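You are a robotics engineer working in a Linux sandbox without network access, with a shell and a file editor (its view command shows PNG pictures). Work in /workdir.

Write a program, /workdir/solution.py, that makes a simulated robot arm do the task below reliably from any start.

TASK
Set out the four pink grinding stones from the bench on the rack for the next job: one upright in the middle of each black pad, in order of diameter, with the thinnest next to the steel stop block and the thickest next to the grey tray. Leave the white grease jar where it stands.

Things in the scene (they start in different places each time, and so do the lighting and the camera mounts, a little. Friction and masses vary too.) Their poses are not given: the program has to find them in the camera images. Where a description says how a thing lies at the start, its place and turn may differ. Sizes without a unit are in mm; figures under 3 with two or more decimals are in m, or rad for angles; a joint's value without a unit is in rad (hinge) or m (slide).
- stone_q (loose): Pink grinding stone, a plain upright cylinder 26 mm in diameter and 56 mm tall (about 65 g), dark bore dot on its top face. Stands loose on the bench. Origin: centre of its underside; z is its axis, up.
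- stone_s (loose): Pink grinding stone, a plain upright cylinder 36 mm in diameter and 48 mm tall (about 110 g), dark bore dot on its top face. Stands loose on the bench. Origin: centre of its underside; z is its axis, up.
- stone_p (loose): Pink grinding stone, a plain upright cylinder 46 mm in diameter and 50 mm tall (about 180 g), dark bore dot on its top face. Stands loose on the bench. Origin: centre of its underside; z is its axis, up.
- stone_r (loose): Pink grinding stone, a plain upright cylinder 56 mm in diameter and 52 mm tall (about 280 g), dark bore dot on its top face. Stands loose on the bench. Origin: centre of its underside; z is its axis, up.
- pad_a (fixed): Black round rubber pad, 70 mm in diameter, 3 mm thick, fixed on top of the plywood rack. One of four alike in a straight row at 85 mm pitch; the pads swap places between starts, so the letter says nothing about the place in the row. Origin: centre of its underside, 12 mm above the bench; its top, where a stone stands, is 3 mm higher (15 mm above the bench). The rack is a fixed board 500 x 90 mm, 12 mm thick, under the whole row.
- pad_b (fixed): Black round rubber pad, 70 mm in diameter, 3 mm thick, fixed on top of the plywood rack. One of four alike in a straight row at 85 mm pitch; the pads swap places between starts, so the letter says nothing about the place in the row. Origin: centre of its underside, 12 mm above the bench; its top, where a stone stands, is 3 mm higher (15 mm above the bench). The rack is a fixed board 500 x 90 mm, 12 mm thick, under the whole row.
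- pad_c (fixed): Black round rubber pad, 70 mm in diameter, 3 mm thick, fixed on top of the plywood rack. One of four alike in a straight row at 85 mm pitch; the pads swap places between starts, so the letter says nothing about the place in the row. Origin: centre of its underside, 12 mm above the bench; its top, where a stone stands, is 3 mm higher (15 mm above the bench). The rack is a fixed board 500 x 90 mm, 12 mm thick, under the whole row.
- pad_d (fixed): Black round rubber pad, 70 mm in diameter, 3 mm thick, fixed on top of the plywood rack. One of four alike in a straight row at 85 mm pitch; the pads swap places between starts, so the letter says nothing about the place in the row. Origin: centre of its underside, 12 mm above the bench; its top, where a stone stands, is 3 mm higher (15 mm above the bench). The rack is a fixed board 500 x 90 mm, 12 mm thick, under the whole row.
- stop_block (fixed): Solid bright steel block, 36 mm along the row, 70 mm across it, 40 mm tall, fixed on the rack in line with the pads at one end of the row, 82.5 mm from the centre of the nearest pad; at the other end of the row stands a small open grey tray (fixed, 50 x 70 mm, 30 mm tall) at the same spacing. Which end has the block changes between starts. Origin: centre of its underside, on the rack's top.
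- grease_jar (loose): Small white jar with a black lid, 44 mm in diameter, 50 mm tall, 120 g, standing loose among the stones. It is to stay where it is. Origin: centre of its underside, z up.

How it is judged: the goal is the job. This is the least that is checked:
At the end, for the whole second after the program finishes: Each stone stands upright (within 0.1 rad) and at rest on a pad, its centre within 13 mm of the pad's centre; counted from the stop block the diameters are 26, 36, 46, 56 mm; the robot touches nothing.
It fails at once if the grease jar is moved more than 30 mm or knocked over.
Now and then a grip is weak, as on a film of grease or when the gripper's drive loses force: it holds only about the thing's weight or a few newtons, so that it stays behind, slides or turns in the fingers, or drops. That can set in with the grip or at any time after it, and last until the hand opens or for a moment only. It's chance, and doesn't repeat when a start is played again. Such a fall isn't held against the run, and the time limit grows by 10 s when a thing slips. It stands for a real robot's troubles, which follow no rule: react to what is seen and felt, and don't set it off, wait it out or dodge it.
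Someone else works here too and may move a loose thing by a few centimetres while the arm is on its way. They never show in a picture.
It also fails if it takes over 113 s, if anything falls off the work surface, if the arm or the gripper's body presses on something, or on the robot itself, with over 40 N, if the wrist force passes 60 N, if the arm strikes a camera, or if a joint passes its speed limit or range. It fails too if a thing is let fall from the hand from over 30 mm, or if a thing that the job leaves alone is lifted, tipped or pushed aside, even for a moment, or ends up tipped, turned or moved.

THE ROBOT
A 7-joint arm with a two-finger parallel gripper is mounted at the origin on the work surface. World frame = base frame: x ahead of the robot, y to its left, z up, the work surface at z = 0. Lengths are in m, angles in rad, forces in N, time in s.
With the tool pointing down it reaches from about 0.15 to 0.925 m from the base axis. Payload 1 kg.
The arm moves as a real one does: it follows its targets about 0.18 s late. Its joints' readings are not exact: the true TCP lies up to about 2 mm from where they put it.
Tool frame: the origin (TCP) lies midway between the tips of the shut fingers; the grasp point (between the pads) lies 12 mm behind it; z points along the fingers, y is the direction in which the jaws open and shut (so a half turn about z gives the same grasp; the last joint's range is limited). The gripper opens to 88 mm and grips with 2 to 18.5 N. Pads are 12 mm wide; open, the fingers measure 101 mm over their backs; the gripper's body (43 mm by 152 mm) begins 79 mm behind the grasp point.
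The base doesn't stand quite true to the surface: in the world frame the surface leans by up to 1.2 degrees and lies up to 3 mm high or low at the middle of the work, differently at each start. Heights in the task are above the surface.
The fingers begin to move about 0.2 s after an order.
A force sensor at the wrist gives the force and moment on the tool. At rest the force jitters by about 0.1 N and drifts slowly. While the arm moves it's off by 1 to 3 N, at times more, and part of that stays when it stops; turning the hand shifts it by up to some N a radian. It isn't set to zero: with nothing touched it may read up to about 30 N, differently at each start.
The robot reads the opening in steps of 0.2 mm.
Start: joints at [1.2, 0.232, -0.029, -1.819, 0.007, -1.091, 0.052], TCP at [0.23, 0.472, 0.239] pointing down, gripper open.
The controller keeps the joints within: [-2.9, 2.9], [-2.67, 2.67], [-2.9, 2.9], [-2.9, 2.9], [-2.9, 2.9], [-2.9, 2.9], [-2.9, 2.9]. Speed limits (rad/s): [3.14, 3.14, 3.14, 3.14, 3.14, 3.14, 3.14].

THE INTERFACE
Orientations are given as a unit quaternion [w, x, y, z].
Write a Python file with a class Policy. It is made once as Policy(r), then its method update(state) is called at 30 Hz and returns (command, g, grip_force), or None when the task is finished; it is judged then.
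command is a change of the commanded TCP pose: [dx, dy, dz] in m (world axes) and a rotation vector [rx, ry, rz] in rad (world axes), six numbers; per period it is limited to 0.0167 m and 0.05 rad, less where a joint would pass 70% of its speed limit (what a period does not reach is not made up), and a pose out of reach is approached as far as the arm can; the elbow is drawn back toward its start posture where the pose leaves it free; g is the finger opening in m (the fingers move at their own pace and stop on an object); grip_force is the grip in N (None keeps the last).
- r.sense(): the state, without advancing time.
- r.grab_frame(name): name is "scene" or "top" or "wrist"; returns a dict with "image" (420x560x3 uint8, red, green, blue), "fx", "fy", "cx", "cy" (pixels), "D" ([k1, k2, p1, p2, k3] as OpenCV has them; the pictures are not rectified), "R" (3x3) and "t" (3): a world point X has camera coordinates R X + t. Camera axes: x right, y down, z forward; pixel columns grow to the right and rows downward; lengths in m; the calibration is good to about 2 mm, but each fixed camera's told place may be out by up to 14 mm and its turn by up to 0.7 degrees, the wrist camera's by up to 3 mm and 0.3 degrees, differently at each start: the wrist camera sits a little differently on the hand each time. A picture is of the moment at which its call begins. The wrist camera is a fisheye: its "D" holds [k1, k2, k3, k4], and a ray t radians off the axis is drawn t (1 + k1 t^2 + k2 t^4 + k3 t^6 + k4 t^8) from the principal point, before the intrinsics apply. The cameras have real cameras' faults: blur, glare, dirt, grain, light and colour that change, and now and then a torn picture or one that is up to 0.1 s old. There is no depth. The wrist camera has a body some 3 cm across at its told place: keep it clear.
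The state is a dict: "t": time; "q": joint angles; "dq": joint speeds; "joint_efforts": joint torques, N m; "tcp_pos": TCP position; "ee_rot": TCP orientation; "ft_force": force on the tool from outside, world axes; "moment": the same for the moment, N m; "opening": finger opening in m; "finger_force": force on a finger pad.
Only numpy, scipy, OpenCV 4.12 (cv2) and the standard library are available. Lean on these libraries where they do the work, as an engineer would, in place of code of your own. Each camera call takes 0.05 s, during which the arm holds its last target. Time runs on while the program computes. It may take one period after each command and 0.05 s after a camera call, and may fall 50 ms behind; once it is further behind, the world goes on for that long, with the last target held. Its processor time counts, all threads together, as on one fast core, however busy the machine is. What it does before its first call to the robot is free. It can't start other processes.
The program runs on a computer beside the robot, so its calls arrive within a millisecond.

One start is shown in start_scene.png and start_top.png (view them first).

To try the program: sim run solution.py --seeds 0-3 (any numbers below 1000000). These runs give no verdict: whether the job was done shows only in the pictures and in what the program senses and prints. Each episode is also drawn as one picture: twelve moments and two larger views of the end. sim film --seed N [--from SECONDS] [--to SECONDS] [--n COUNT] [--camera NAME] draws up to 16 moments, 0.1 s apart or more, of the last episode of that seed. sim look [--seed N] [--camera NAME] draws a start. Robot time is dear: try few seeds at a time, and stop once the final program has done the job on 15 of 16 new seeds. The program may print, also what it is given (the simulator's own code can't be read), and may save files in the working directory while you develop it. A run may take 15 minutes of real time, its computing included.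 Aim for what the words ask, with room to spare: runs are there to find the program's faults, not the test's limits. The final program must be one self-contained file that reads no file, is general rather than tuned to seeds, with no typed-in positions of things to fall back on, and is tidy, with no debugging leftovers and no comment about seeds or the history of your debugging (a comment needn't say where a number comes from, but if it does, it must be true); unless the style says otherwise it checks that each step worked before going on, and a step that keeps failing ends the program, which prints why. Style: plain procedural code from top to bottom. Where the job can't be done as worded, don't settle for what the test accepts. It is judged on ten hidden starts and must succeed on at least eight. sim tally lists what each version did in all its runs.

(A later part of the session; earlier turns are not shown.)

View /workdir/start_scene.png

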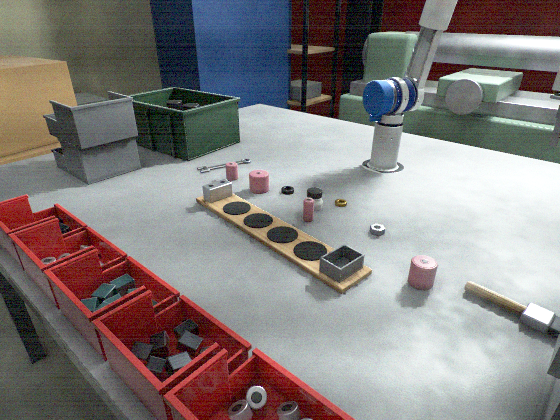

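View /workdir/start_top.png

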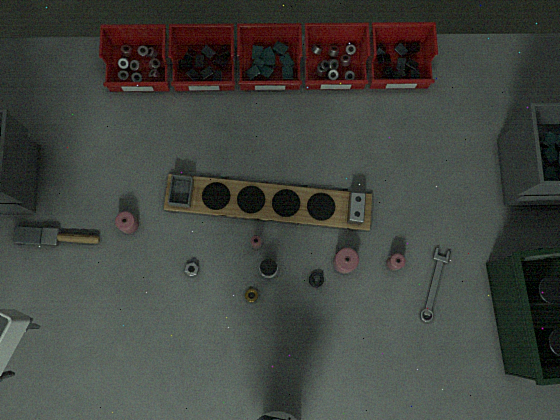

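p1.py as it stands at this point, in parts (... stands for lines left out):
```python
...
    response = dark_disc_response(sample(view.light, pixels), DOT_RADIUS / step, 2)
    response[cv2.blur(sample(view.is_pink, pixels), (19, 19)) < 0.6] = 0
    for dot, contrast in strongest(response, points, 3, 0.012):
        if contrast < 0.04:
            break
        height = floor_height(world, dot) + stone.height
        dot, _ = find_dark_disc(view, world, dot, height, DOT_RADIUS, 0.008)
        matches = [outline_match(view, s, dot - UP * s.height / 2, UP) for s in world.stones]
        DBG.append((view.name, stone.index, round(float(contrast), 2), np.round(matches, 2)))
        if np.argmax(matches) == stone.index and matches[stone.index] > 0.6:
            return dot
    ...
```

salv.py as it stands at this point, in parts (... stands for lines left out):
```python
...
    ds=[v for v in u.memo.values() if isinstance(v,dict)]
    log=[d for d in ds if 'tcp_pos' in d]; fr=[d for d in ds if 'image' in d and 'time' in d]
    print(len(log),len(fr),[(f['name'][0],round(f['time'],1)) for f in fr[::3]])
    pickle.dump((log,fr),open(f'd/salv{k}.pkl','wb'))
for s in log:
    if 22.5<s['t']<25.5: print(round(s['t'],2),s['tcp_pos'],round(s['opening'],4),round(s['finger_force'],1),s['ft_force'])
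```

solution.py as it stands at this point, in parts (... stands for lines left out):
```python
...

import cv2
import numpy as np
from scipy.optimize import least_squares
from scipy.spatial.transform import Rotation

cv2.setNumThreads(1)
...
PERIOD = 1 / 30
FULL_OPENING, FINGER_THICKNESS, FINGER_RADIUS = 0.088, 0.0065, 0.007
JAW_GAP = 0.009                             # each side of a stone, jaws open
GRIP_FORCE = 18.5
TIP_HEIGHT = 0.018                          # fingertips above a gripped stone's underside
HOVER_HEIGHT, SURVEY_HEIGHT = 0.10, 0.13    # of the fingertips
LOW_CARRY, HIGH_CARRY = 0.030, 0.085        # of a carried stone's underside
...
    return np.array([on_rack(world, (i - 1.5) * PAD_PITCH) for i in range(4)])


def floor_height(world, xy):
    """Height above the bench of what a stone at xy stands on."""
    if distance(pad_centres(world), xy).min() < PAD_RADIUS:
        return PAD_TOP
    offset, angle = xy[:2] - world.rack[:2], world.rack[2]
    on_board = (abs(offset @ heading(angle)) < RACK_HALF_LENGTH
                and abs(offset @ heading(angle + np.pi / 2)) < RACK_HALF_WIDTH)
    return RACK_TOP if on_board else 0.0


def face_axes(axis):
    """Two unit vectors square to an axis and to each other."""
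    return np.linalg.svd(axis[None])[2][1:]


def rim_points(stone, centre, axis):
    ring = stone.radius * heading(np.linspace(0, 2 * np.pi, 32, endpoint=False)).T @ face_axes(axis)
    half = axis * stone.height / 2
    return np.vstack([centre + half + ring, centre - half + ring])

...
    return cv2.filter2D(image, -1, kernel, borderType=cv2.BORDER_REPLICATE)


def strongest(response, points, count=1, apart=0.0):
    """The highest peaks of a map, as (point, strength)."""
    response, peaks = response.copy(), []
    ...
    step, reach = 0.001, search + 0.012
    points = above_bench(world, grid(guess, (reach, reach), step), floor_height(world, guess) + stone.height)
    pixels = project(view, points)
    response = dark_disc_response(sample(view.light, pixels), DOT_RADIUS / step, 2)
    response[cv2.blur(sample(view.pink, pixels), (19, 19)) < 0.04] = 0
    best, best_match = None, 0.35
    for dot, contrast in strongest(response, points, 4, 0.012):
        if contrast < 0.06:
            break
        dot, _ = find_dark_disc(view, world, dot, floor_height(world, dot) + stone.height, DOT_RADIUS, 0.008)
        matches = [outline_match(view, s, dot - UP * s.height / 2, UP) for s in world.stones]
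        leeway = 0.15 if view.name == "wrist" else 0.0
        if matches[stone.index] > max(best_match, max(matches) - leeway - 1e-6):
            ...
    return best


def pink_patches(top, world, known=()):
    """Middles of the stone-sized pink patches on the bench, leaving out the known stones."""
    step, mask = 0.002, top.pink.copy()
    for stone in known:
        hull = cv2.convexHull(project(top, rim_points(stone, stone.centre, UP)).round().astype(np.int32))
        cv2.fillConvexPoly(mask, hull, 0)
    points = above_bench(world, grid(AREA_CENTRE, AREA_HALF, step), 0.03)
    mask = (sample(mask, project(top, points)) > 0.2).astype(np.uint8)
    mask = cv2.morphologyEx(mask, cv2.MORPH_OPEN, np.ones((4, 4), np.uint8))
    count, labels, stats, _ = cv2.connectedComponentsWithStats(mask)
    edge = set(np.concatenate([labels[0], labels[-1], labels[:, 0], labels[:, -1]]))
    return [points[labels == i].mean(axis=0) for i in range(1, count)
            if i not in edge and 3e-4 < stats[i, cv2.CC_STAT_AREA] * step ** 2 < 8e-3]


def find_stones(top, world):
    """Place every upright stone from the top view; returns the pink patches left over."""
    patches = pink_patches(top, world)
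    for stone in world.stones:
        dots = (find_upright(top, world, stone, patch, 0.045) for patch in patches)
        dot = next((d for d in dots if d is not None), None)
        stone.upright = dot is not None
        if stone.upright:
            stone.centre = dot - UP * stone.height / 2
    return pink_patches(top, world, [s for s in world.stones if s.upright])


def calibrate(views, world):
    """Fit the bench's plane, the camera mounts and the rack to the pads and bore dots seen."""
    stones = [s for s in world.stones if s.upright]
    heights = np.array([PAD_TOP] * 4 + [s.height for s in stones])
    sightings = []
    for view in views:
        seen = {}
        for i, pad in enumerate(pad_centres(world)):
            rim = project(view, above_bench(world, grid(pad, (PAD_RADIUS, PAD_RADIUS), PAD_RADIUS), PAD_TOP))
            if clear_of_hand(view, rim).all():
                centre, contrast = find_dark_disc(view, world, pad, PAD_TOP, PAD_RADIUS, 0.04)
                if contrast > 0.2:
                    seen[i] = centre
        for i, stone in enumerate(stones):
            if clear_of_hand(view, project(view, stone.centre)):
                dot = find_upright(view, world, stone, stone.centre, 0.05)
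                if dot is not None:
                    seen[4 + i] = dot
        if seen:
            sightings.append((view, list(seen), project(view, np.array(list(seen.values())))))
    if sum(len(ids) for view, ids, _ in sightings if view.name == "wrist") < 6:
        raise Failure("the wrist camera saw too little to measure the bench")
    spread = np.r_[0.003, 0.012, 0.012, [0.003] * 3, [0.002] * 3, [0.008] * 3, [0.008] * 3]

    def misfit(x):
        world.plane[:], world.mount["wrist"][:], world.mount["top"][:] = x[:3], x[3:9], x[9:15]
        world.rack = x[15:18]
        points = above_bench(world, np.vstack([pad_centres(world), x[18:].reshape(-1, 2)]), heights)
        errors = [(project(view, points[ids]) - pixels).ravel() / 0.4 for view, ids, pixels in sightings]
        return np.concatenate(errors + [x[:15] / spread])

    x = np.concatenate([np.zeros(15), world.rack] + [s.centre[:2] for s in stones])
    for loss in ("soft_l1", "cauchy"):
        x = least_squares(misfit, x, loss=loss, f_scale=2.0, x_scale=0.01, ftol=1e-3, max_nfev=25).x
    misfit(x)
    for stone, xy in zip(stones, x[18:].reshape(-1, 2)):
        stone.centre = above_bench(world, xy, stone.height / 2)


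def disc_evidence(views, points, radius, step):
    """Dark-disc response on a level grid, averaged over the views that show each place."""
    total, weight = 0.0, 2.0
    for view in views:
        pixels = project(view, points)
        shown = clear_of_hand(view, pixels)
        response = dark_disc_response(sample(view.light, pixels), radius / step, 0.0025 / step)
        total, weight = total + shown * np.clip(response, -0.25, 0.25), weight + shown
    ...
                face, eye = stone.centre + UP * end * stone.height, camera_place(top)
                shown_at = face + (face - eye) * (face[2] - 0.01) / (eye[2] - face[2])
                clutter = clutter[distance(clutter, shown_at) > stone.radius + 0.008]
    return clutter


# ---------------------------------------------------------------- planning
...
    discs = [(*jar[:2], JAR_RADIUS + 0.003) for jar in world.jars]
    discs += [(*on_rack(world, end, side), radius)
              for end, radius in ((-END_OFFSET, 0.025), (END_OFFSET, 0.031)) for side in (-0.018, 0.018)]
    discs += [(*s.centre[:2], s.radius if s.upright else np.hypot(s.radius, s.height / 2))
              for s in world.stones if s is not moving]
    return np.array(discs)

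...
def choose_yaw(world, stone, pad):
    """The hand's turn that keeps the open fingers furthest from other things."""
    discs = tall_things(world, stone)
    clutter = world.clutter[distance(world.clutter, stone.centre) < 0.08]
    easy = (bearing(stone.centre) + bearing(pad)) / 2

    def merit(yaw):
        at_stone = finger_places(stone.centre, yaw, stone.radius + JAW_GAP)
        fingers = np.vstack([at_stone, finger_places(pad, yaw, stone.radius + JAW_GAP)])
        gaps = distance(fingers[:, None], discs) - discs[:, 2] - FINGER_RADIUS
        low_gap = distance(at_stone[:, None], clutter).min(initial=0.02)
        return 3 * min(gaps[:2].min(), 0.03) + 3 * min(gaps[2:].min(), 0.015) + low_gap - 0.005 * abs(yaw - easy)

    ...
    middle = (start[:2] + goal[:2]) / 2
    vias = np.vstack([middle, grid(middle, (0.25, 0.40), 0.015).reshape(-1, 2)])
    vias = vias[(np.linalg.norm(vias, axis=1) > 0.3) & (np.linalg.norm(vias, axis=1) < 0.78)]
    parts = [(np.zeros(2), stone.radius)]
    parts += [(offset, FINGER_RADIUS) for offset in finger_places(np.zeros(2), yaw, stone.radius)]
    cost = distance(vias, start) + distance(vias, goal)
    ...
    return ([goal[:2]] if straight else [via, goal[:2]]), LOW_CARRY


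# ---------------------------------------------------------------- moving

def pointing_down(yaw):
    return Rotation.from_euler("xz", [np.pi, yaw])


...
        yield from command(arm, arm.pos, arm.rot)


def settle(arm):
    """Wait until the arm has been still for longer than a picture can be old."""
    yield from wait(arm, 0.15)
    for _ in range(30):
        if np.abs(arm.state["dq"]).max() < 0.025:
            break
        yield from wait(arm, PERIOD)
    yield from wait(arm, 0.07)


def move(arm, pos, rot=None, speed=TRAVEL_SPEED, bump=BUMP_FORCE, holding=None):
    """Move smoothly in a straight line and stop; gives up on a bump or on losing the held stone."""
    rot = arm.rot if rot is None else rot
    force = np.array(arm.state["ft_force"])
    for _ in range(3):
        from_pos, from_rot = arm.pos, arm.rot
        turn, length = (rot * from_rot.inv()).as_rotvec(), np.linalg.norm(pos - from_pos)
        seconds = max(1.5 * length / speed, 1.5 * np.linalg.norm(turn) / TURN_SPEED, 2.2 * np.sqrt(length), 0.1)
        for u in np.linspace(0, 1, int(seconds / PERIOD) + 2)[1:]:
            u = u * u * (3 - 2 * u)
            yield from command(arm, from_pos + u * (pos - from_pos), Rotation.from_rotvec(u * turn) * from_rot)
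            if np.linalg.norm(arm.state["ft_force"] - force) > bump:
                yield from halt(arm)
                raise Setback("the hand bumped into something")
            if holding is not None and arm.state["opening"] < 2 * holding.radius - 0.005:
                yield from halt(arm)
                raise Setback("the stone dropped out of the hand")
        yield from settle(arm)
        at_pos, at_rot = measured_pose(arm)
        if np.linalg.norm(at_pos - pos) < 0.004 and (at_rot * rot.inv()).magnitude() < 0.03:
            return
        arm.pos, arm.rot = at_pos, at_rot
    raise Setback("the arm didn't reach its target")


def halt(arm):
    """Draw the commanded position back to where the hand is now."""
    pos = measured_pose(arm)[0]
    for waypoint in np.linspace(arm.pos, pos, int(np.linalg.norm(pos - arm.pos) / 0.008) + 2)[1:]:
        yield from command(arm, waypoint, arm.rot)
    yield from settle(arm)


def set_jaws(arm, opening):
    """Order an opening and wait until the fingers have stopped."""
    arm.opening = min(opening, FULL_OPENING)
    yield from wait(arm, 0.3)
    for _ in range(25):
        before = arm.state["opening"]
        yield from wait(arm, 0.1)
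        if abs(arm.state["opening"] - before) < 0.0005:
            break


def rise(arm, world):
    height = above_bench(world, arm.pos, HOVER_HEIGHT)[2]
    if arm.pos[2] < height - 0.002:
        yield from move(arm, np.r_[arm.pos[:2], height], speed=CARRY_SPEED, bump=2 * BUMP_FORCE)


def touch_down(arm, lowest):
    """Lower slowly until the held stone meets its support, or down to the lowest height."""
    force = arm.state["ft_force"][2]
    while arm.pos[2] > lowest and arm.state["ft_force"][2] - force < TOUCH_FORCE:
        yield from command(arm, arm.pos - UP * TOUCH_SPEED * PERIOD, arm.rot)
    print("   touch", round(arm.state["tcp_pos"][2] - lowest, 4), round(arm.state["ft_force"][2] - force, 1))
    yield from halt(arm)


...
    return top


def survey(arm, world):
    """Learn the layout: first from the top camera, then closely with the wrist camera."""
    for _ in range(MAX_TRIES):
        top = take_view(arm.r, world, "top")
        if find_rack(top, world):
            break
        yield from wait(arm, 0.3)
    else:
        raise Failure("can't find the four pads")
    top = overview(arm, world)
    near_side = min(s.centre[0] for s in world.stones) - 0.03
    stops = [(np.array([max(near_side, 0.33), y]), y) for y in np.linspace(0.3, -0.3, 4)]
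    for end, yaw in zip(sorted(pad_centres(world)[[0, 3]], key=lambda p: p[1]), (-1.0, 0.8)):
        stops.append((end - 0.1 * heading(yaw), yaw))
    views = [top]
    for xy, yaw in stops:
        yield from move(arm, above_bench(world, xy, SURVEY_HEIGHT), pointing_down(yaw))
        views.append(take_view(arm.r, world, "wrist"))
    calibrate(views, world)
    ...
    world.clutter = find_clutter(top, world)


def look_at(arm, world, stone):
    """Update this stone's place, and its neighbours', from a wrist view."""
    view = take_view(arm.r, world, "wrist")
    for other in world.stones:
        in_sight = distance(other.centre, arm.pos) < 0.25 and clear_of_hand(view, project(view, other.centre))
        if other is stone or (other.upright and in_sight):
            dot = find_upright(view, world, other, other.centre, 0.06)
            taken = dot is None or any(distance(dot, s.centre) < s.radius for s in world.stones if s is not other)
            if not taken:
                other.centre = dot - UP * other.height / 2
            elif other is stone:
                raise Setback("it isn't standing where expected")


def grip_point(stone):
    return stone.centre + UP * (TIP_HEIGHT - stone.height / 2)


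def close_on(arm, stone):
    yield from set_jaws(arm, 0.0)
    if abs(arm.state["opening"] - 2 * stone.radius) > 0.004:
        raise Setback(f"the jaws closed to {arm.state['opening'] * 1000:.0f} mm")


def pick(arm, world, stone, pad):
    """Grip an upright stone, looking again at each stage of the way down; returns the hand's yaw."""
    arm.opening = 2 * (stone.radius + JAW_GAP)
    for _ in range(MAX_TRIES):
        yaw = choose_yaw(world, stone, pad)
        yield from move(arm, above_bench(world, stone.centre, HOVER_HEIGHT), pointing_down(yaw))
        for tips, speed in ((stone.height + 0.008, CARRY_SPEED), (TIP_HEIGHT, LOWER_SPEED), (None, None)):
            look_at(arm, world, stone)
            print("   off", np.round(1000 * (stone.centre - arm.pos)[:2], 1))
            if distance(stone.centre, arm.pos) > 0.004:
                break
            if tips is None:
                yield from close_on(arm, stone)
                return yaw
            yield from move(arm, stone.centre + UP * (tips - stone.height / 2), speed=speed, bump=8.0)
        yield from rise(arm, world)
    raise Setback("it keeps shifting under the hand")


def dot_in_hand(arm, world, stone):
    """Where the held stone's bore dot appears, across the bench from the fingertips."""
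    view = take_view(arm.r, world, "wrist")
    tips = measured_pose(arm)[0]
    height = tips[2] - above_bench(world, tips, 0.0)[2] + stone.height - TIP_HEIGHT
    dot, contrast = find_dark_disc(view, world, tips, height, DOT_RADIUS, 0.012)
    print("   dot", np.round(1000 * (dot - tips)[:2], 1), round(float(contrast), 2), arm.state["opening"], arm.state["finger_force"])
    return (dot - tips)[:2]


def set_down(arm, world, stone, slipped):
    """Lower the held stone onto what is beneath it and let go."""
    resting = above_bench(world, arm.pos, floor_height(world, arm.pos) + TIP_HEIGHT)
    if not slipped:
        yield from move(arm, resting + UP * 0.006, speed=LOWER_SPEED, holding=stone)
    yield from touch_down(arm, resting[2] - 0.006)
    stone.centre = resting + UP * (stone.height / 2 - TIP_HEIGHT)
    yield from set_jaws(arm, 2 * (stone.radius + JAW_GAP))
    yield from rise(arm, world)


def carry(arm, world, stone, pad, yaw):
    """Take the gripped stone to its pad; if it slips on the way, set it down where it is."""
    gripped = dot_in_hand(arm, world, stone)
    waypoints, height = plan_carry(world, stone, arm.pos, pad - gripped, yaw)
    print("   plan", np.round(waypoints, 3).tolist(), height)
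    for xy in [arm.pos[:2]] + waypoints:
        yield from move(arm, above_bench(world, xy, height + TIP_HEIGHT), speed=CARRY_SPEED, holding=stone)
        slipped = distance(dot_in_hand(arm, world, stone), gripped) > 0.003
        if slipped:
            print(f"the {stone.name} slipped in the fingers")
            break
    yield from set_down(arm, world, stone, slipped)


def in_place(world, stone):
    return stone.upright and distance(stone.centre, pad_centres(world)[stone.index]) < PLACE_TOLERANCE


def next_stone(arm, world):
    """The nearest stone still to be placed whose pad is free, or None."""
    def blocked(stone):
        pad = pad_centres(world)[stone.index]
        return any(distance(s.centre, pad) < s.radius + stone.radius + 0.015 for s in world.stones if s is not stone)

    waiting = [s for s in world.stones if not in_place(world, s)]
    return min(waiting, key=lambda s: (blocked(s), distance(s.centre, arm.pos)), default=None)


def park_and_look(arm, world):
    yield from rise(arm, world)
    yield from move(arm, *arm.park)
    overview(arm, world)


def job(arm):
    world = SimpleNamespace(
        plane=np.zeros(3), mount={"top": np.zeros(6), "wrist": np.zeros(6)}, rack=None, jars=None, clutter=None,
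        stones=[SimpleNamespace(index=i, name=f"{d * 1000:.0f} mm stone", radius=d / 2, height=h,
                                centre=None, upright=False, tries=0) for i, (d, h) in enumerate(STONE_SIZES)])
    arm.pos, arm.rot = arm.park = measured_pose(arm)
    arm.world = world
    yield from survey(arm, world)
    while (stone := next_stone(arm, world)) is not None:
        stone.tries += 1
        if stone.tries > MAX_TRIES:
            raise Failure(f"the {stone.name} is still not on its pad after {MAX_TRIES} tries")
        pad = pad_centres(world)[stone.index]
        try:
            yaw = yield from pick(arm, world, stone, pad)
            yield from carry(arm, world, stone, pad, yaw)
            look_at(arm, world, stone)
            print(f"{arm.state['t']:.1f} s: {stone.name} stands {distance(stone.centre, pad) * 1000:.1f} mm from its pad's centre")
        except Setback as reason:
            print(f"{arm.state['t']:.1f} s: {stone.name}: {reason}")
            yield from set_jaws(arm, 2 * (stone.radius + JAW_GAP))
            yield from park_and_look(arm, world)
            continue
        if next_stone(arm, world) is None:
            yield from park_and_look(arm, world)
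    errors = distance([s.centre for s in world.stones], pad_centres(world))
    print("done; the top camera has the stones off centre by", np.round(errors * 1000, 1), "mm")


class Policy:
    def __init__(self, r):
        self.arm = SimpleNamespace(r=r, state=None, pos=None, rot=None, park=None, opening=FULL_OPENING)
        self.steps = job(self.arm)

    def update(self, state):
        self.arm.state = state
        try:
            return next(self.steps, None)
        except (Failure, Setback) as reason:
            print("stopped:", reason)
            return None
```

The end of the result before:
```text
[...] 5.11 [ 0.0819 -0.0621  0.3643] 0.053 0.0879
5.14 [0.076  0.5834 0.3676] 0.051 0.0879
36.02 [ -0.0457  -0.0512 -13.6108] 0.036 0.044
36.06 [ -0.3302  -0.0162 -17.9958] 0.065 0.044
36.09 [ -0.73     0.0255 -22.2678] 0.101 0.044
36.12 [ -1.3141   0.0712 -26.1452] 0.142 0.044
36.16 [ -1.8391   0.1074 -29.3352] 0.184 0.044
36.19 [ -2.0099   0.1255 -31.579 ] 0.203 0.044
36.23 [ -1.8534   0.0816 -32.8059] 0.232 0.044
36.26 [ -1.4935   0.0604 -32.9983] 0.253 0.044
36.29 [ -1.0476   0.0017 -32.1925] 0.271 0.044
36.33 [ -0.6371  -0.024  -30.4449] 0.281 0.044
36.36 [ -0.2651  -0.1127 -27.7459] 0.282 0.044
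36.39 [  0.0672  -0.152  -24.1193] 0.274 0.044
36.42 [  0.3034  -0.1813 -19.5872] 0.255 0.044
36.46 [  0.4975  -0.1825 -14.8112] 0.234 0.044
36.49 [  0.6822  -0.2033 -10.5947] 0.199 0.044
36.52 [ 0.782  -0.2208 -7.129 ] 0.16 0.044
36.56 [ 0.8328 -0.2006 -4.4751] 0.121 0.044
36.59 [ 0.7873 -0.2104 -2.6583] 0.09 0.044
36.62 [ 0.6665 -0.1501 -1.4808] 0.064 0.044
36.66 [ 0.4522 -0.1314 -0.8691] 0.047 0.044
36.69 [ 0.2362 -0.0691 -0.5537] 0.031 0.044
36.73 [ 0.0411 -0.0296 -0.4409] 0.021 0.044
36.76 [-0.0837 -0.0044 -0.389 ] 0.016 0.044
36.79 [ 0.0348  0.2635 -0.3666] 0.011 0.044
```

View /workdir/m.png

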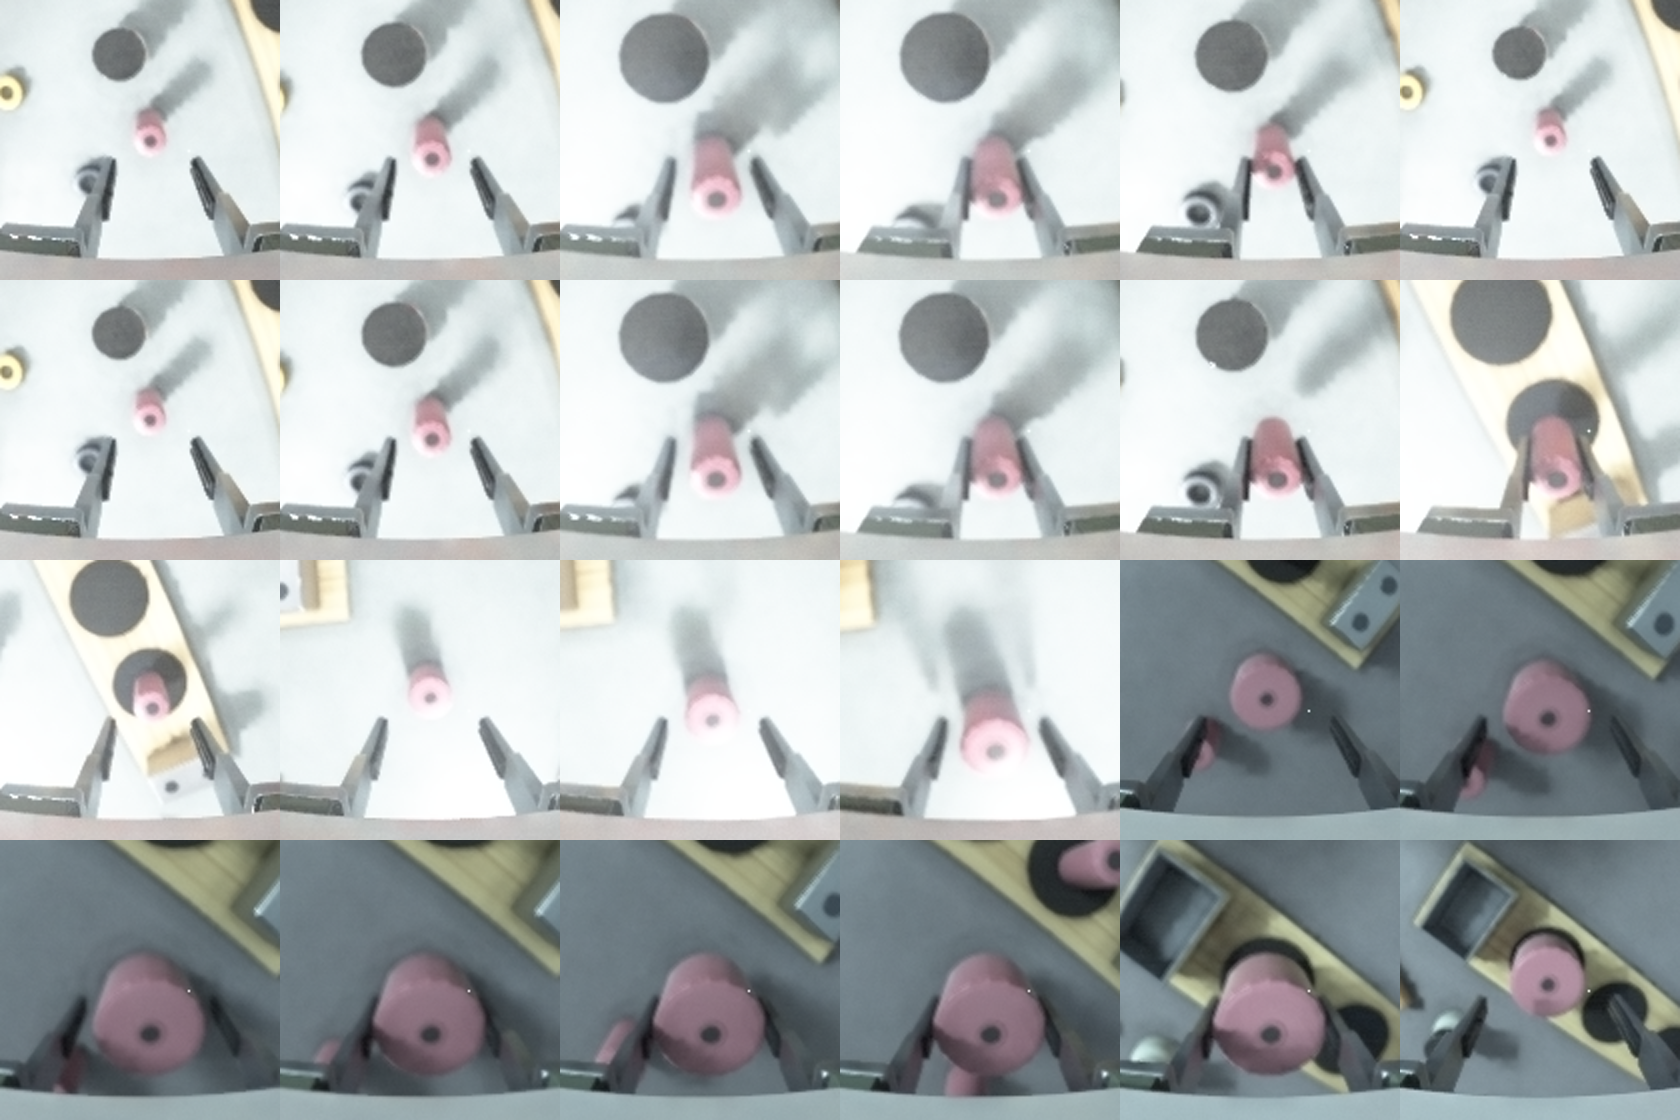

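```bash
cd /workdir; python3 - <<'E'
s=open('solution.py').read()
def between(a,b,new):
    global s
    i=s.index(a); j=s.index(b,i) if b else len(s)
    s=s[:i]+new+s[j:]
def rep(a,b):
    global s
    assert s.count(a)==1,(a,s.count(a))
    s=s.replace(a,b)
rep("from scipy.optimize import least_squares","from scipy.optimize import least_squares, minimize")
rep("GRIP_FORCE = 18.5\n","GRASP_DEPTH = 0.012                         # fingertips to the middle of the finger pads\nGRIP_FORCE = 18.5\n")
between("def floor_height","def face_axes",'''def floor_height(world, xy):
    """Height above the bench of the bench, rack or pad at the place(s) xy."""
    offset, angle = xy[..., :2] - world.rack[:2], world.rack[2]
    on_board = ((np.abs(offset @ heading(angle)) < RACK_HALF_LENGTH)
                & (np.abs(offset @ heading(angle + np.pi / 2)) < RACK_HALF_WIDTH))
    on_pad = distance(xy[..., None, :], pad_centres(world)).min(axis=-1) < PAD_RADIUS
    return np.where(on_pad, PAD_TOP, on_board * RACK_TOP)


def circle(radius, count):
    return radius * heading(np.arange(count) * 2 * np.pi / count).T


def footprint(stone):
    return stone.radius if stone.upright else np.hypot(stone.radius, stone.height / 2)


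''')
rep("stone.radius * heading(np.linspace(0, 2 * np.pi, 32, endpoint=False)).T @","circle(stone.radius, 32) @")
rep("s.radius if s.upright else np.hypot(s.radius, s.height / 2))\n              for s","footprint(s)) for s")
rep("parts = [(np.zeros(2), stone.radius)]","parts = [(np.zeros(2), footprint(stone))]")
rep('''def strongest(''','''def pit_depth(image, radius):
    """How much darker each pixel is than the darkest point of a ring round it."""
    x = np.arange(-int(radius) - 1, int(radius) + 2)
    ring = (np.abs(np.hypot(x[:, None], x) - radius) < 0.6).astype(np.uint8)
    image = cv2.GaussianBlur(image, (0, 0), radius / 6)
    return cv2.erode(image, ring) - image


def strongest(''')
rep('''    response = dark_disc_response(sample(view.light, pixels), DOT_RADIUS / step, 2)
''','''    response = pit_depth(sample(view.light, pixels), 1.6 * DOT_RADIUS / step)
''')
rep('''        if contrast < 0.06:
            break
        dot, _ = find_dark_disc(view, world, dot, floor_height(world, dot) + stone.height, DOT_RADIUS, 0.008)
''','''        if contrast < 0.04:
            break
        height, eye = floor_height(world, dot) + stone.height, camera_place(view)
        dot = eye + (dot - eye) * (eye[2] - above_bench(world, dot, height)[2]) / (eye[2] - dot[2])
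        dot, _ = find_dark_disc(view, world, dot, height, DOT_RADIUS, 0.003)
''')
between("def pink_patches","def calibrate",'''def pink_patches(top, world, known=()):
    """Middles of the stone-sized pink patches on the bench, smallest first, leaving out known stones."""
    step, pink = 0.002, top.pink.copy()
    for stone in known:
        hull = cv2.convexHull(project(top, rim_points(stone, stone.centre, UP)).round().astype(np.int32))
        cv2.fillConvexPoly(pink, hull, 0)
    points = above_bench(world, grid(AREA_CENTRE, AREA_HALF, step), 0.03)
    mask = (sample(pink, project(top, points)) > 0.2).astype(np.uint8)
    mask = cv2.morphologyEx(mask, cv2.MORPH_OPEN, np.ones((5, 5), np.uint8))
    _, labels, stats, _ = cv2.connectedComponentsWithStats(mask)
    areas = stats[:, cv2.CC_STAT_AREA] * step ** 2
    at_edge = {0, *labels[0], *labels[-1], *labels[:, 0], *labels[:, -1]}
    return [points[labels == i].mean(axis=0) for i in np.argsort(areas) if i not in at_edge and 3e-4 < areas[i] < 8e-3]


def find_stones(top, world):
    """Place the stones from the top view; one not seen standing gets a left-over pink patch."""
    patches = pink_patches(top, world)
    for stone in world.stones:
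        dots = (find_upright(top, world, stone, patch, 0.045) for patch in patches)
        dot = next((d for d in dots if d is not None), None)
        stone.upright = dot is not None
        if stone.upright:
            stone.centre = dot - UP * stone.height / 2
    patches = pink_patches(top, world, [s for s in world.stones if s.upright])
    for stone in (s for s in world.stones if not s.upright):
        if stone.centre is not None:
            patches.sort(key=lambda p: distance(p, stone.centre))
        if patches:
            stone.centre = patches.pop(0)
    return all(s.centre is not None for s in world.stones)


def fit_fallen(views, world, stone):
    """Centre and axis (either way round) of a stone that lies or leans, from its outlines."""
    def pose(x):
        return x[:3], np.r_[np.cos(x[4]) * heading(x[3]), np.sin(x[4])]

    def misfit(x):
        centre, axis = pose(x)
        sunk = above_bench(world, centre, 0.0)[2] - rim_points(stone, centre, axis)[:, 2].min()
        return 50 * max(sunk, 0) - np.mean([outline_match(view, stone, centre, axis) for view in views])

    def resting(turn, lean):
        height = stone.radius * np.cos(lean) + stone.height / 2 * np.sin(lean)
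        return np.r_[above_bench(world, stone.centre, floor_height(world, stone.centre) + height), turn, lean]

    starts = [min((resting(turn, lean) for turn in turns), key=misfit) for lean, turns in (
        (0.0, np.arange(0, 1.5, 0.26)), (0.0, np.arange(1.57, 3.1, 0.26)), (1.1, np.arange(0, 6.2, 0.52)))]
    steps = np.vstack([np.zeros(5), np.diag([0.005, 0.005, 0.005, 0.2, 0.2])])
    fits = [minimize(misfit, x, method="Nelder-Mead", options=dict(initial_simplex=x + steps, maxfev=150))
            for x in starts]
    best = min(fits, key=lambda fit: fit.fun)
    print("   fit", [(np.round(f.x, 3).tolist(), round(f.fun, 2)) for f in fits])
    if best.fun > -0.3:
        raise Setback("can't make out how it lies")
    return pose(best.x)


def dot_depth(views, stone, centre, axis):
    """How clearly the views show a bore dot on the end face that the axis points out of."""
    face, depths = centre + axis * stone.height / 2, [0.0]
    offsets = grid(np.zeros(2), (0.02, 0.02), 0.001)
    for view in views:
        sight = camera_place(view) - face
        if sight @ axis > 0.3 * np.linalg.norm(sight):
            light = sample(view.light, project(view, face + offsets @ face_axes(axis)))
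            depths.append(pit_depth(light, 9)[distance(offsets, (0, 0)) < 0.007].max())
    return max(depths)


''')
rep('''

# ---------------------------------------------------------------- moving
''','''

def nearest_firm_spot(world, stone, start):
    """The closest place to put a slipping stone: bare bench or its own pad."""
    discs, size = tall_things(world, stone), footprint(stone)
    spots = grid(start, (0.1, 0.1), 0.005).reshape(-1, 2)
    bare = floor_height(world, spots[:, None] + circle(size + 0.004, 12)).max(axis=1) == 0
    bare &= world.clutter.query(spots)[0] > size + 0.002
    bare &= (distance(spots[:, None], discs) - discs[:, 2]).min(axis=1) > size + 0.015
    spots = np.vstack([spots[bare], pad_centres(world)[stone.index]])
    gap_now = distance(start, discs) - discs[:, 2]
    spots = spots[(swept_gap(spots, start[None, :2], discs) > np.minimum(gap_now - 0.001, size + 0.01)).all(axis=1)]
    return min(spots, key=lambda spot: distance(spot, start), default=start[:2])


def roomy_spot(world, stone):
    """A place on the bench with room to tilt the hand both ways."""
    discs = tall_things(world, stone)
    spots = np.array([reach * heading(angle) for reach in (0.34, 0.37, 0.40, 0.43, 0.46)
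                      for angle in np.linspace(-0.8, 0.8, 33)])
    room = np.minimum((distance(spots[:, None], discs) - discs[:, 2]).min(axis=1), 0.17)
    bare = np.minimum(world.clutter.query(spots)[0], 0.06)
    return spots[np.argmax(room + 3 * bare - 0.05 * distance(spots, stone.centre))]


# ---------------------------------------------------------------- moving
''')
rep("from scipy.spatial.transform","from scipy.spatial import KDTree\nfrom scipy.spatial.transform")
rep("    return clutter\n","    return KDTree(clutter[:, :2])\n")
rep("    clutter = world.clutter[distance(world.clutter, stone.centre) < 0.08]\n","")
rep("distance(at_stone[:, None], clutter).min(initial=0.02)","min(world.clutter.query(at_stone)[0].min(), 0.02)")
between("def settle","def halt",'''def settle(arm):
    """Wait until the hand has caught up with its target and stands still."""
    yield from wait(arm, 0.23)
    for _ in range(20):
        before = measured_pose(arm)[0]
        yield from wait(arm, PERIOD)
        if np.linalg.norm(measured_pose(arm)[0] - before) < 0.0003:
            break


def dot_pixel(arm):
    """Where a wrist picture shows the bore dot of an upright stone in the fingers."""
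    frame = arm.r.grab_frame("wrist")
    left, top = int(frame["cx"]) - 30, int(frame["cy"]) + 5
    grey = cv2.cvtColor(frame["image"][top:top + 70, left:left + 70], cv2.COLOR_RGB2GRAY)
    depth = pit_depth(np.log(grey.astype(np.float32) + 10), 8)[20:-20, 20:-20]
    return np.array(cv2.minMaxLoc(depth)[3])


def check_grip(arm):
    """Raise a Setback if the held stone is felt or seen to slip."""
    held = arm.held
    if arm.state["opening"] < held.opening - 0.005:
        raise Setback("it dropped out of the hand")
    held.weak_periods = held.weak_periods + 1 if arm.state["finger_force"] < GRIP_FORCE / 2 else 0
    if held.weak_periods >= 2:
        raise Setback("the grip went weak")
    if held.dot is not None and arm.state["t"] > held.next_look:
        held.next_look = arm.state["t"] + 0.35
        if all(distance(dot_pixel(arm), held.dot) > 3.5 for _ in range(2)):
            raise Setback("it slid in the fingers")


def move(arm, pos, rot=None, speed=TRAVEL_SPEED, bump=BUMP_FORCE):
    """Move smoothly in a straight line and stop; gives up on a bump or if a held stone slips."""
    rot = arm.rot if rot is None else rot
    force = np.array(arm.state["ft_force"])
    for _ in range(3):
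        from_pos, from_rot = arm.pos, arm.rot
        turn, length = (rot * from_rot.inv()).as_rotvec(), np.linalg.norm(pos - from_pos)
        seconds = max(1.5 * length / speed, 1.5 * np.linalg.norm(turn) / TURN_SPEED, 2.0 * np.sqrt(length))
        for u in np.linspace(0, 1, int(seconds / PERIOD) + 2)[1:]:
            u = u * u * (3 - 2 * u)
            yield from command(arm, from_pos + u * (pos - from_pos), Rotation.from_rotvec(u * turn) * from_rot)
            if np.linalg.norm(arm.state["ft_force"] - force) > bump:
                yield from halt(arm)
                raise Setback("the hand bumped into something")
            if arm.held:
                check_grip(arm)
        yield from settle(arm)
        at_pos, at_rot = measured_pose(arm)
        if np.linalg.norm(at_pos - pos) < 0.004 and (at_rot * rot.inv()).magnitude() < 0.03:
            return
        print("   short", at_pos - pos, arm.state["q"])
        arm.pos, arm.rot = at_pos, at_rot
    raise Setback("the arm didn't reach its target")


def turn_to(arm, pos, yaw, speed=TRAVEL_SPEED):
    """Move with the hand pointing down, turning it the way that keeps the wrist within its range."""
    start, now = arm.pos, bearing(arm.rot.as_matrix()[:, 0])
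    legs = 1 if abs(yaw - now) < 3.0 else 2
    for share in np.linspace(0, 1, legs + 1)[1:]:
        yield from move(arm, start + share * (pos - start), pointing_down(now + share * (yaw - now)), speed)


''')
between("def touch_down","def survey",'''def touch_down(arm, lowest, speed=TOUCH_SPEED):
    """Lower slowly until the held stone meets its support, or down to the lowest height."""
    force = arm.state["ft_force"][2]
    while arm.pos[2] > lowest and arm.state["ft_force"][2] - force < TOUCH_FORCE:
        yield from command(arm, arm.pos - UP * speed * PERIOD, arm.rot)
    print("   touch", round(arm.state["tcp_pos"][2] - lowest, 4), round(arm.state["ft_force"][2] - force, 1))
    yield from halt(arm)


def close_on(arm, stone):
    """Grip the stone between the fingers and check its diameter."""
    yield from set_jaws(arm, 0.0)
    if abs(arm.state["opening"] - 2 * stone.radius) > 0.004:
        width = arm.state["opening"]
        yield from set_jaws(arm, max(width, 2 * stone.radius) + 2 * JAW_GAP)
        raise Setback(f"the jaws closed to {width * 1000:.0f} mm")
    dot = np.median([dot_pixel(arm) for _ in range(3)], axis=0) if stone.upright else None
    arm.held = SimpleNamespace(opening=arm.state["opening"], weak_periods=0, dot=dot, next_look=arm.state["t"] + 0.5)


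def let_go(arm, stone, gap=JAW_GAP):
    arm.held = None
    yield from set_jaws(arm, 2 * (stone.radius + gap))
    if arm.state["opening"] < 2 * stone.radius + gap:
        raise Failure("the jaws don't open")


# ---------------------------------------------------------------- steps of the job

''')
rep('''        if find_rack(top, world):
''','''        if find_rack(top, world) and find_stones(top, world):
''')
rep('''"can't find the four pads")
    top = overview(arm, world)
''','''"can't find the four pads and the four stones")
''')
rep("        yield from move(arm, above_bench(world, xy, SURVEY_HEIGHT), pointing_down(yaw))","        yield from turn_to(arm, above_bench(world, xy, SURVEY_HEIGHT), yaw)")
between("def look_at",None,'''def look_at(arm, world, stone):
    """Update this stone's place, and its neighbours', from a wrist view; true if it is seen standing."""
    view = take_view(arm.r, world, "wrist")
    for other in world.stones:
        in_sight = distance(other.centre, arm.pos) < 0.25 and clear_of_hand(view, project(view, other.centre))
        if other is stone or (other.upright and in_sight):
            dot = find_upright(view, world, other, other.centre, 0.06)
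            found = dot is not None and all(distance(dot, s.centre) > s.radius for s in world.stones if s is not other)
            if found:
                other.centre = dot - UP * other.height / 2
            if other is stone:
                stone.upright = found
    return stone.upright


def park_and_look(arm, world):
    """Take the arm out of the top camera's way and find all the stones again."""
    pos, rot = arm.park
    yield from turn_to(arm, pos, bearing(rot.as_matrix()[:, 0]))
    world.top = take_view(arm.r, world, "top")
    find_stones(world.top, world)


def hover_over(arm, world, stone):
    yaw = choose_yaw(world, stone, pad_centres(world)[stone.index])
    arm.opening = 2 * (stone.radius + JAW_GAP)
    yield from turn_to(arm, above_bench(world, stone.centre, HOVER_HEIGHT), yaw)


def pick(arm, world, stone):
    """Grip the upright stone under the hand, looking again at each stage of the way down."""
    for _ in range(MAX_TRIES):
        if distance(stone.centre, arm.pos) > 0.005:
            yield from rise(arm, world)
            yield from hover_over(arm, world, stone)
        for tips, speed in ((stone.height + 0.008, CARRY_SPEED), (TIP_HEIGHT, LOWER_SPEED)):
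            yield from move(arm, stone.centre + UP * (tips - stone.height / 2), speed=speed, bump=8.0)
            if not look_at(arm, world, stone):
                raise Setback("lost sight of it on the way down")
            print("   off", np.round(1000 * (stone.centre - arm.pos)[:2], 1))
            if distance(stone.centre, arm.pos) > 0.005:
                break
        else:
            yield from close_on(arm, stone)
            return
    raise Setback("it keeps shifting under the hand")


def carry(arm, world, stone, goal, tip_height):
    """Lift the held stone and take it to above the goal; the fingertips are tip_height above its underside."""
    waypoints, height = plan_carry(world, stone, arm.pos, goal, bearing(arm.rot.as_matrix()[:, 0]))
    print("   plan", np.round(waypoints, 3).tolist(), height)
    for xy in [arm.pos[:2]] + waypoints:
        yield from move(arm, above_bench(world, xy, height + tip_height), speed=CARRY_SPEED)


def place(arm, world, stone):
    """Take the held stone to its pad, set it down by feel and let go."""
    pad = pad_centres(world)[stone.index]
    yield from carry(arm, world, stone, pad, TIP_HEIGHT)
    resting = above_bench(world, pad, PAD_TOP + TIP_HEIGHT)
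    yield from move(arm, resting + UP * 0.006, speed=LOWER_SPEED)
    yield from touch_down(arm, resting[2] - 0.006)
    stone.centre = resting + UP * (stone.height / 2 - TIP_HEIGHT)
    yield from let_go(arm, stone)
    yield from rise(arm, world)


def study_fallen(arm, world, stone):
    """Look at a fallen stone from both ends; returns its axis, pointing out of its top face."""
    views = [world.top, take_view(arm.r, world, "wrist")]
    stone.centre, axis = fit_fallen(views, world, stone)
    yaw = across_yaw(bearing(axis) + np.pi / 2, bearing(stone.centre))
    for side in (-0.17, 0.17):
        xy = stone.centre[:2] - 0.09 * heading(yaw) + side * heading(yaw + np.pi / 2)
        xy *= np.clip(np.linalg.norm(xy), 0.25, 0.8) / np.linalg.norm(xy)
        yield from turn_to(arm, above_bench(world, xy, HOVER_HEIGHT), yaw)
        views.append(take_view(arm.r, world, "wrist"))
    stone.centre, axis = fit_fallen(views, world, stone)
    depths = [dot_depth(views, stone, stone.centre, sign * axis) for sign in (1, -1)]
    print("   ends", axis, depths)
    if max(depths) > 0.04:
        return axis if depths[0] > depths[1] else -axis
    if abs(axis[2]) > 0.5:
        return -np.sign(axis[2]) * axis
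    raise Setback("can't see which end is its top")


def across_yaw(angle, near):
    """Of the two yaws along a line at this angle, the one closer to 'near'."""
    return near + (angle - near + np.pi / 2) % np.pi - np.pi / 2


def stand_up(arm, world, stone):
    """Take a fallen stone to a roomy spot and turn it upright there, a quarter turn for each grip."""
    axis = yield from study_fallen(arm, world, stone)
    yaw = across_yaw(bearing(axis), bearing(stone.centre))
    fingers, discs = finger_places(stone.centre, yaw, stone.radius + JAW_GAP), tall_things(world, stone)
    if (distance(fingers[:, None], np.array(world.jars)) < JAR_RADIUS + FINGER_RADIUS).any():
        raise Failure(f"the {stone.name} lies too close to the grease jar to be gripped")
    lowest = above_bench(world, stone.centre, floor_height(world, fingers).max() + 0.004)[2]
    tips = np.r_[stone.centre[:2], max(stone.centre[2] - GRASP_DEPTH, lowest)]
    arm.opening = 2 * (stone.radius + JAW_GAP)
    yield from turn_to(arm, above_bench(world, tips, HOVER_HEIGHT), yaw)
    yield from move(arm, tips, speed=LOWER_SPEED, bump=8.0)
    yield from close_on(arm, stone)

    in_hand = arm.rot.inv().apply(stone.centre - tips)
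    forward = np.sign(axis[:2] @ heading(yaw))
    spot = roomy_spot(world, stone)
    yield from carry(arm, world, stone, spot, tips[2] - rim_points(stone, stone.centre, axis)[:, 2].min())
    yaw = min((bearing(spot) + side * np.pi / 2 for side in (-1, 1)), key=lambda y: abs(y - yaw))
    yield from turn_to(arm, arm.pos, yaw)

    def hand_pose(height, tilt, offset):
        rot = pointing_down(yaw) * Rotation.from_euler("y", forward * tilt)
        return above_bench(world, spot, height) - rot.apply(offset), rot

    quarters = round(np.arccos(axis[2]) / (np.pi / 2))
    tilt = np.arccos(axis[2]) - quarters * np.pi / 2
    for left in range(quarters, -1, -1):
        height = stone.radius if left == 1 else stone.height / 2
        yield from move(arm, *hand_pose(footprint(stone) + 0.012, tilt, in_hand), speed=LOWER_SPEED)
        yield from move(arm, *hand_pose(height + 0.008, tilt, in_hand), speed=LOWER_SPEED)
        yield from touch_down(arm, arm.pos[2] - 0.014)
        stone.centre = above_bench(world, spot, height)
        yield from let_go(arm, stone, 0.004 if left else JAW_GAP)
        if left:
            grasp = max(height, 0.018)
            yield from move(arm, *hand_pose(grasp, -np.pi / 4, -UP * GRASP_DEPTH), speed=LOWER_SPEED)
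            yield from close_on(arm, stone)
            in_hand, tilt = arm.rot.inv().apply(stone.centre - arm.pos), np.pi / 4
            yield from move(arm, *hand_pose(footprint(stone) + 0.012, -np.pi / 4, in_hand), speed=LOWER_SPEED)
    stone.upright = True
    yield from rise(arm, world)


def recover(arm, world, stone):
    """After a setback: put down a stone that is still held, clear off, and find the stone again."""
    held, arm.held = arm.held, None
    yield from settle(arm)
    if held and arm.state["opening"] > held.opening - 0.005:
        spot = nearest_firm_spot(world, stone, arm.pos)
        if distance(spot, arm.pos) > 0.002:
            yield from move(arm, np.r_[spot, arm.pos[2]], speed=LOWER_SPEED, bump=2 * BUMP_FORCE)
        tips = TIP_HEIGHT - 0.005 if stone.upright else 0.005
        yield from touch_down(arm, above_bench(world, spot, floor_height(world, spot) + tips)[2], 2 * TOUCH_SPEED)
    if held:
        stone.centre = above_bench(world, arm.pos, stone.height / 2)
        yield from let_go(arm, stone)
    yield from rise(arm, world)
    if not (held and look_at(arm, world, stone)):
        yield from park_and_look(arm, world)


def in_place(world, stone):
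    return stone.upright and distance(stone.centre, pad_centres(world)[stone.index]) < PLACE_TOLERANCE


def next_stone(arm, world):
    """The stone to see to next: a fallen one first, else the nearest whose pad is free."""
    def blocked(stone):
        pad = pad_centres(world)[stone.index]
        return any(distance(s.centre, pad) < s.radius + stone.radius + 0.015 for s in world.stones if s is not stone)

    waiting = [s for s in world.stones if not in_place(world, s)]
    return min(waiting, key=lambda s: (s.upright, blocked(s), distance(s.centre, arm.pos)), default=None)


def place_all(arm, world):
    """Work until the wrist camera has seen every stone on its pad."""
    while (stone := next_stone(arm, world)) is not None:
        stone.tries += 1
        if stone.tries > MAX_TRIES:
            raise Failure(f"the {stone.name} is still not on its pad after {MAX_TRIES} tries")
        try:
            was_upright = stone.upright
            yield from hover_over(arm, world, stone)
            if not look_at(arm, world, stone):
                if was_upright:
                    raise Setback("it isn't standing where it was")
                yield from stand_up(arm, world, stone)
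            elif not in_place(world, stone):
                yield from pick(arm, world, stone)
                yield from place(arm, world, stone)
                if not look_at(arm, world, stone):
                    raise Setback("it isn't standing on its pad")
                print(f"{arm.state['t']:.1f} s: {stone.name} placed")
        except Setback as reason:
            print(f"{arm.state['t']:.1f} s: {stone.name}: {reason}")
            yield from recover(arm, world, stone)


def job(arm):
    stones = [SimpleNamespace(index=i, name=f"{d * 1000:.0f} mm stone", radius=d / 2, height=h,
                              centre=None, upright=False, tries=0) for i, (d, h) in enumerate(STONE_SIZES)]
    world = SimpleNamespace(plane=np.zeros(3), mount={"top": np.zeros(6), "wrist": np.zeros(6)},
                            top=None, rack=None, stones=stones, jars=None, clutter=None)
    arm.pos, arm.rot = arm.park = measured_pose(arm)
    yield from survey(arm, world)
    yield from place_all(arm, world)
    yield from park_and_look(arm, world)
    yield from place_all(arm, world)
    errors = distance([s.centre for s in stones], pad_centres(world))
    print("done; stones off their pads' centres by", np.round(errors * 1000, 1), "mm")


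class Policy:
    def __init__(self, r):
        self.arm = SimpleNamespace(r=r, state=None, pos=None, rot=None, park=None, opening=FULL_OPENING, held=None)
        self.steps = job(self.arm)

    def update(self, state):
        self.arm.state = state
        try:
            return next(self.steps, None)
        except (Failure, Setback) as reason:
            print("stopped:", reason)
            return None
''')
rep("    views = [top]\n","    world.top, views = top, [top]\n")
rep("    fingers, discs = finger_places(stone.centre, yaw, stone.radius + JAW_GAP), tall_things(world, stone)","    fingers = finger_places(stone.centre, yaw, stone.radius + JAW_GAP)")
open('solution.py','w').write(s)
r=open('rec.txt').read()
r=r.replace("s.fr.append(dict(f, name=n, time=s.t))","s.fr.append(dict(f, name=n, time=s.t, image=f['image']))")
r=r.replace("            pickle.dump((s.log, s.rr.fr, w), open(name, 'wb'))","""            for f in s.rr.fr: f['image'] = cv2.imencode('.jpg', f['image'], [1, 97, cv2.IMWRITE_JPEG_SAMPLING_FACTOR, cv2.IMWRITE_JPEG_SAMPLING_FACTOR_444])[1]
            w.top = None
            pickle.dump((s.log, s.rr.fr, w), open(name, 'wb'))""")
r=r.replace("        if out is None:\n","        if out is None or (st['t'] > 112 and not hasattr(s, 'sv')):\n            s.sv = 1; out = None\n")
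open('rec.txt','w').write(r)
E
cat > t3.py <<'E'
import pickle,numpy as np,time
from solution import *
import solution as S
np.set_printoptions(precision=4,suppress=True,linewidth=200)
class R:
    def __init__(s,fr): s.fr=list(fr)
    def grab_frame(s,n): return s.fr.pop(0)
def new():
    stones = [SimpleNamespace(index=i, name=str(d), radius=d / 2, height=h,centre=None, upright=False, tries=0) for i, (d, h) in enumerate(STONE_SIZES)]
    return SimpleNamespace(plane=np.zeros(3), mount={"top": np.zeros(6), "wrist": np.zeros(6)},top=None, rack=None, stones=stones, jars=None, clutter=None)
if __name__=='__main__':
  for k in (0,1):
    log,fr=pickle.load(open(f'd/salv{k}.pkl','rb')); w=new(); r=R(fr[3:])
    top=take_view(r,w,'top'); print(find_rack(top,w),find_stones(top,w))
    views=[top]+[take_view(r,w,'wrist') for i in range(6)]
    calibrate(views,w); turn_rack_to_block(views,w); print(w.plane,w.mount,find_jar(views,w))
    cl=find_clutter(top,w); im=np.zeros((340,610),np.uint8); p=((np.array([.82,.61])-cl.data)/.002).astype(int); im[p[:,0],p[:,1]]=255; cv2.imwrite(f'c{k}.png',im)
    while len(r.fr)>=3:
        f=r.fr[0]; st=min(log,key=lambda s:abs(s['t']-f['time'])); three=r.fr[:3]
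        v=take_view(r,w,f['name'])
        if f['name']=='top': find_stones(v,w); print('top',[(s.upright,s.centre) for s in w.stones],pad_centres(w)); continue
        if st['finger_force']>1: print(round(f['time'],1),'held',[dot_pixel(SimpleNamespace(r=R([x]))) for x in three]); continue
        print(round(f['time'],1),st['tcp_pos'],[find_upright(v,w,s,st['tcp_pos'],.06) for s in w.stones])
  cv2.imwrite('m.png',np.hstack([cv2.imread(f'c{k}.png') for k in (0,1)]))
E
python3 t3.py
```

View /workdir/m.png

```text
True False
[-0.0004 -0.0214  0.0005] {'top': array([-0.0055, -0.0101,  0.0028, -0.0051,  0.0048,  0.0054]), 'wrist': array([-0.0002,  0.0004, -0.003 , -0.0025,  0.0002, -0.0001])} [array([0.468, 0.288, 0.05 ])]
19.5 [0.4138 0.0918 0.1015] [array([0.4138, 0.0911, 0.0571]), None, None, None]
21.3 [0.4141 0.0911 0.0654] [array([0.4138, 0.0911, 0.0571]), None, None, None]
22.6 [0.414  0.0911 0.0198] [array([0.4137, 0.0911, 0.0571]), None, None, None]
23.2 held [array([15, 16]), array([15, 16]), array([15, 16])]
24.1 held [array([15, 16]), array([15, 16]), array([15, 16])]
26.3 held [array([15, 16]), array([15, 16]), array([15, 16])]
29.2 [0.6338 0.0354 0.096 ] [array([0.6343, 0.0349, 0.0673]), None, None, None]
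31.5 [ 0.5406 -0.0467  0.0986] [None, None, None, array([ 0.5393, -0.0477,  0.0503])]
32.6 [ 0.5396 -0.0477  0.0584] [None, None, None, array([ 0.5393, -0.0477,  0.0503])]
33.8 [ 0.5396 -0.0475  0.017 ] [None, None, None, array([ 0.5394, -0.0477,  0.0503])]
34.5 held [array([15, 15]), array([16, 15]), array([15, 15])]
35.4 held [array([15, 15]), array([15, 15]), array([15, 15])]
36.5 held [array([16, 15]), array([16, 15]), array([15, 15])]
38.9 held [array([15, 14]), array([15, 14]), array([15, 14])]
42.0 [0.5875 0.2867 0.0971] [None, None, array([0.5872, 0.286 , 0.0625]), None]
top [(True, array([0.6348, 0.0364, 0.0393])), (True, array([ 0.4593, -0.0448,  0.024 ])), (True, array([ 0.3948, -0.3565,  0.0262])), (True, array([0.5882, 0.2876, 0.0384]))] [[0.634  0.0356]
 [0.6185 0.1191]
 [0.603  0.2027]
 [0.5875 0.2863]]
48.1 [0.5916 0.2937 0.098 ] [None, None, None, array([0.5884, 0.2862, 0.0644])]
49.1 [0.5885 0.2864 0.097 ] [None, None, None, array([0.588 , 0.2859, 0.0644])]
49.9 [0.5882 0.286  0.0733] [None, None, None, array([0.5882, 0.2863, 0.0644])]
51.1 [0.5882 0.2863 0.0312] [None, None, None, array([0.5879, 0.2861, 0.0644])]
51.7 held [array([15, 14]), array([15, 14]), array([15, 14])]
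52.5 held [array([15, 14]), array([15, 14]), array([15, 14])]
53.0 held [array([15, 14]), array([15, 14]), array([15, 14])]
True False
[ 0.0018 -0.0071  0.0115] {'top': array([ 0.0028,  0.0002,  0.0104, -0.0007, -0.0043, -0.0007]), 'wrist': array([ 0.0003, -0.0023, -0.0043,  0.0005,  0.001 , -0.0004])} [array([0.489 , 0.039 , 0.0522])]
19.8 [ 0.4716 -0.0269  0.102 ] [array([ 0.4714, -0.0277,  0.0575]), None, None, None]
20.7 [ 0.4714 -0.0277  0.0664] [array([ 0.4711, -0.0274,  0.0575]), None, None, None]
22.0 [ 0.4712 -0.0274  0.0203] [array([ 0.4712, -0.0277,  0.0575]), None, None, None]
22.7 held [array([17, 17]), array([ 4, 15]), array([ 3, 15])]
23.6 held [array([17,  4]), array([17,  4]), array([17,  4])]
28.0 [ 0.471  -0.0275  0.1013] [array([ 0.471 , -0.0277,  0.0575]), None, None, None]
28.5 [ 0.4712 -0.0277  0.1021] [array([ 0.471 , -0.0277,  0.0575]), None, None, None]
29.4 [ 0.4711 -0.0278  0.0665] [array([ 0.4709, -0.0278,  0.0575]), None, None, None]
30.7 [ 0.4711 -0.0277  0.0203] [array([ 0.4708, -0.0279,  0.0575]), None, None, None]
31.3 held [array([ 4, 15]), array([ 4, 14]), array([ 4, 14])]
32.2 held [array([ 3, 15]), array([ 3, 15]), array([ 3, 16])]
33.9 held [array([ 3, 15]), array([ 3, 16]), array([17, 17])]
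36.8 [ 0.6232 -0.0835  0.0995] [array([ 0.6235, -0.0845,  0.0708]), None, None, None]
39.6 [ 0.4812 -0.2511  0.0994] [array([ 0.483 , -0.2513,  0.0549]), array([ 0.4802, -0.2511,  0.0469]), None, None]
41.5 [ 0.4805 -0.2511  0.0554] [array([ 0.4835, -0.2516,  0.0549]), array([ 0.48  , -0.2511,  0.0469]), None, None]
42.6 [ 0.4802 -0.2511  0.0177] [None, array([ 0.4797, -0.2511,  0.0469]), None, None]
43.3 held [array([16, 13]), array([16, 13]), array([16, 13])]
44.1 held [array([17, 13]), array([16, 13]), array([16, 13])]
46.4 held [array([16, 13]), array([16, 13]), array([16, 13])]
47.6 held [array([17, 14]), array([17, 14]), array([17, 14])]
50.5 [ 0.6401 -0.0005  0.1003] [None, array([ 0.6396, -0.0007,  0.0637]), array([ 0.6404, -0.0007,  0.0657]), None]
53.1 [0.4353 0.2035 0.1048] [None, None, array([0.4348, 0.2033, 0.0545]), None]
```

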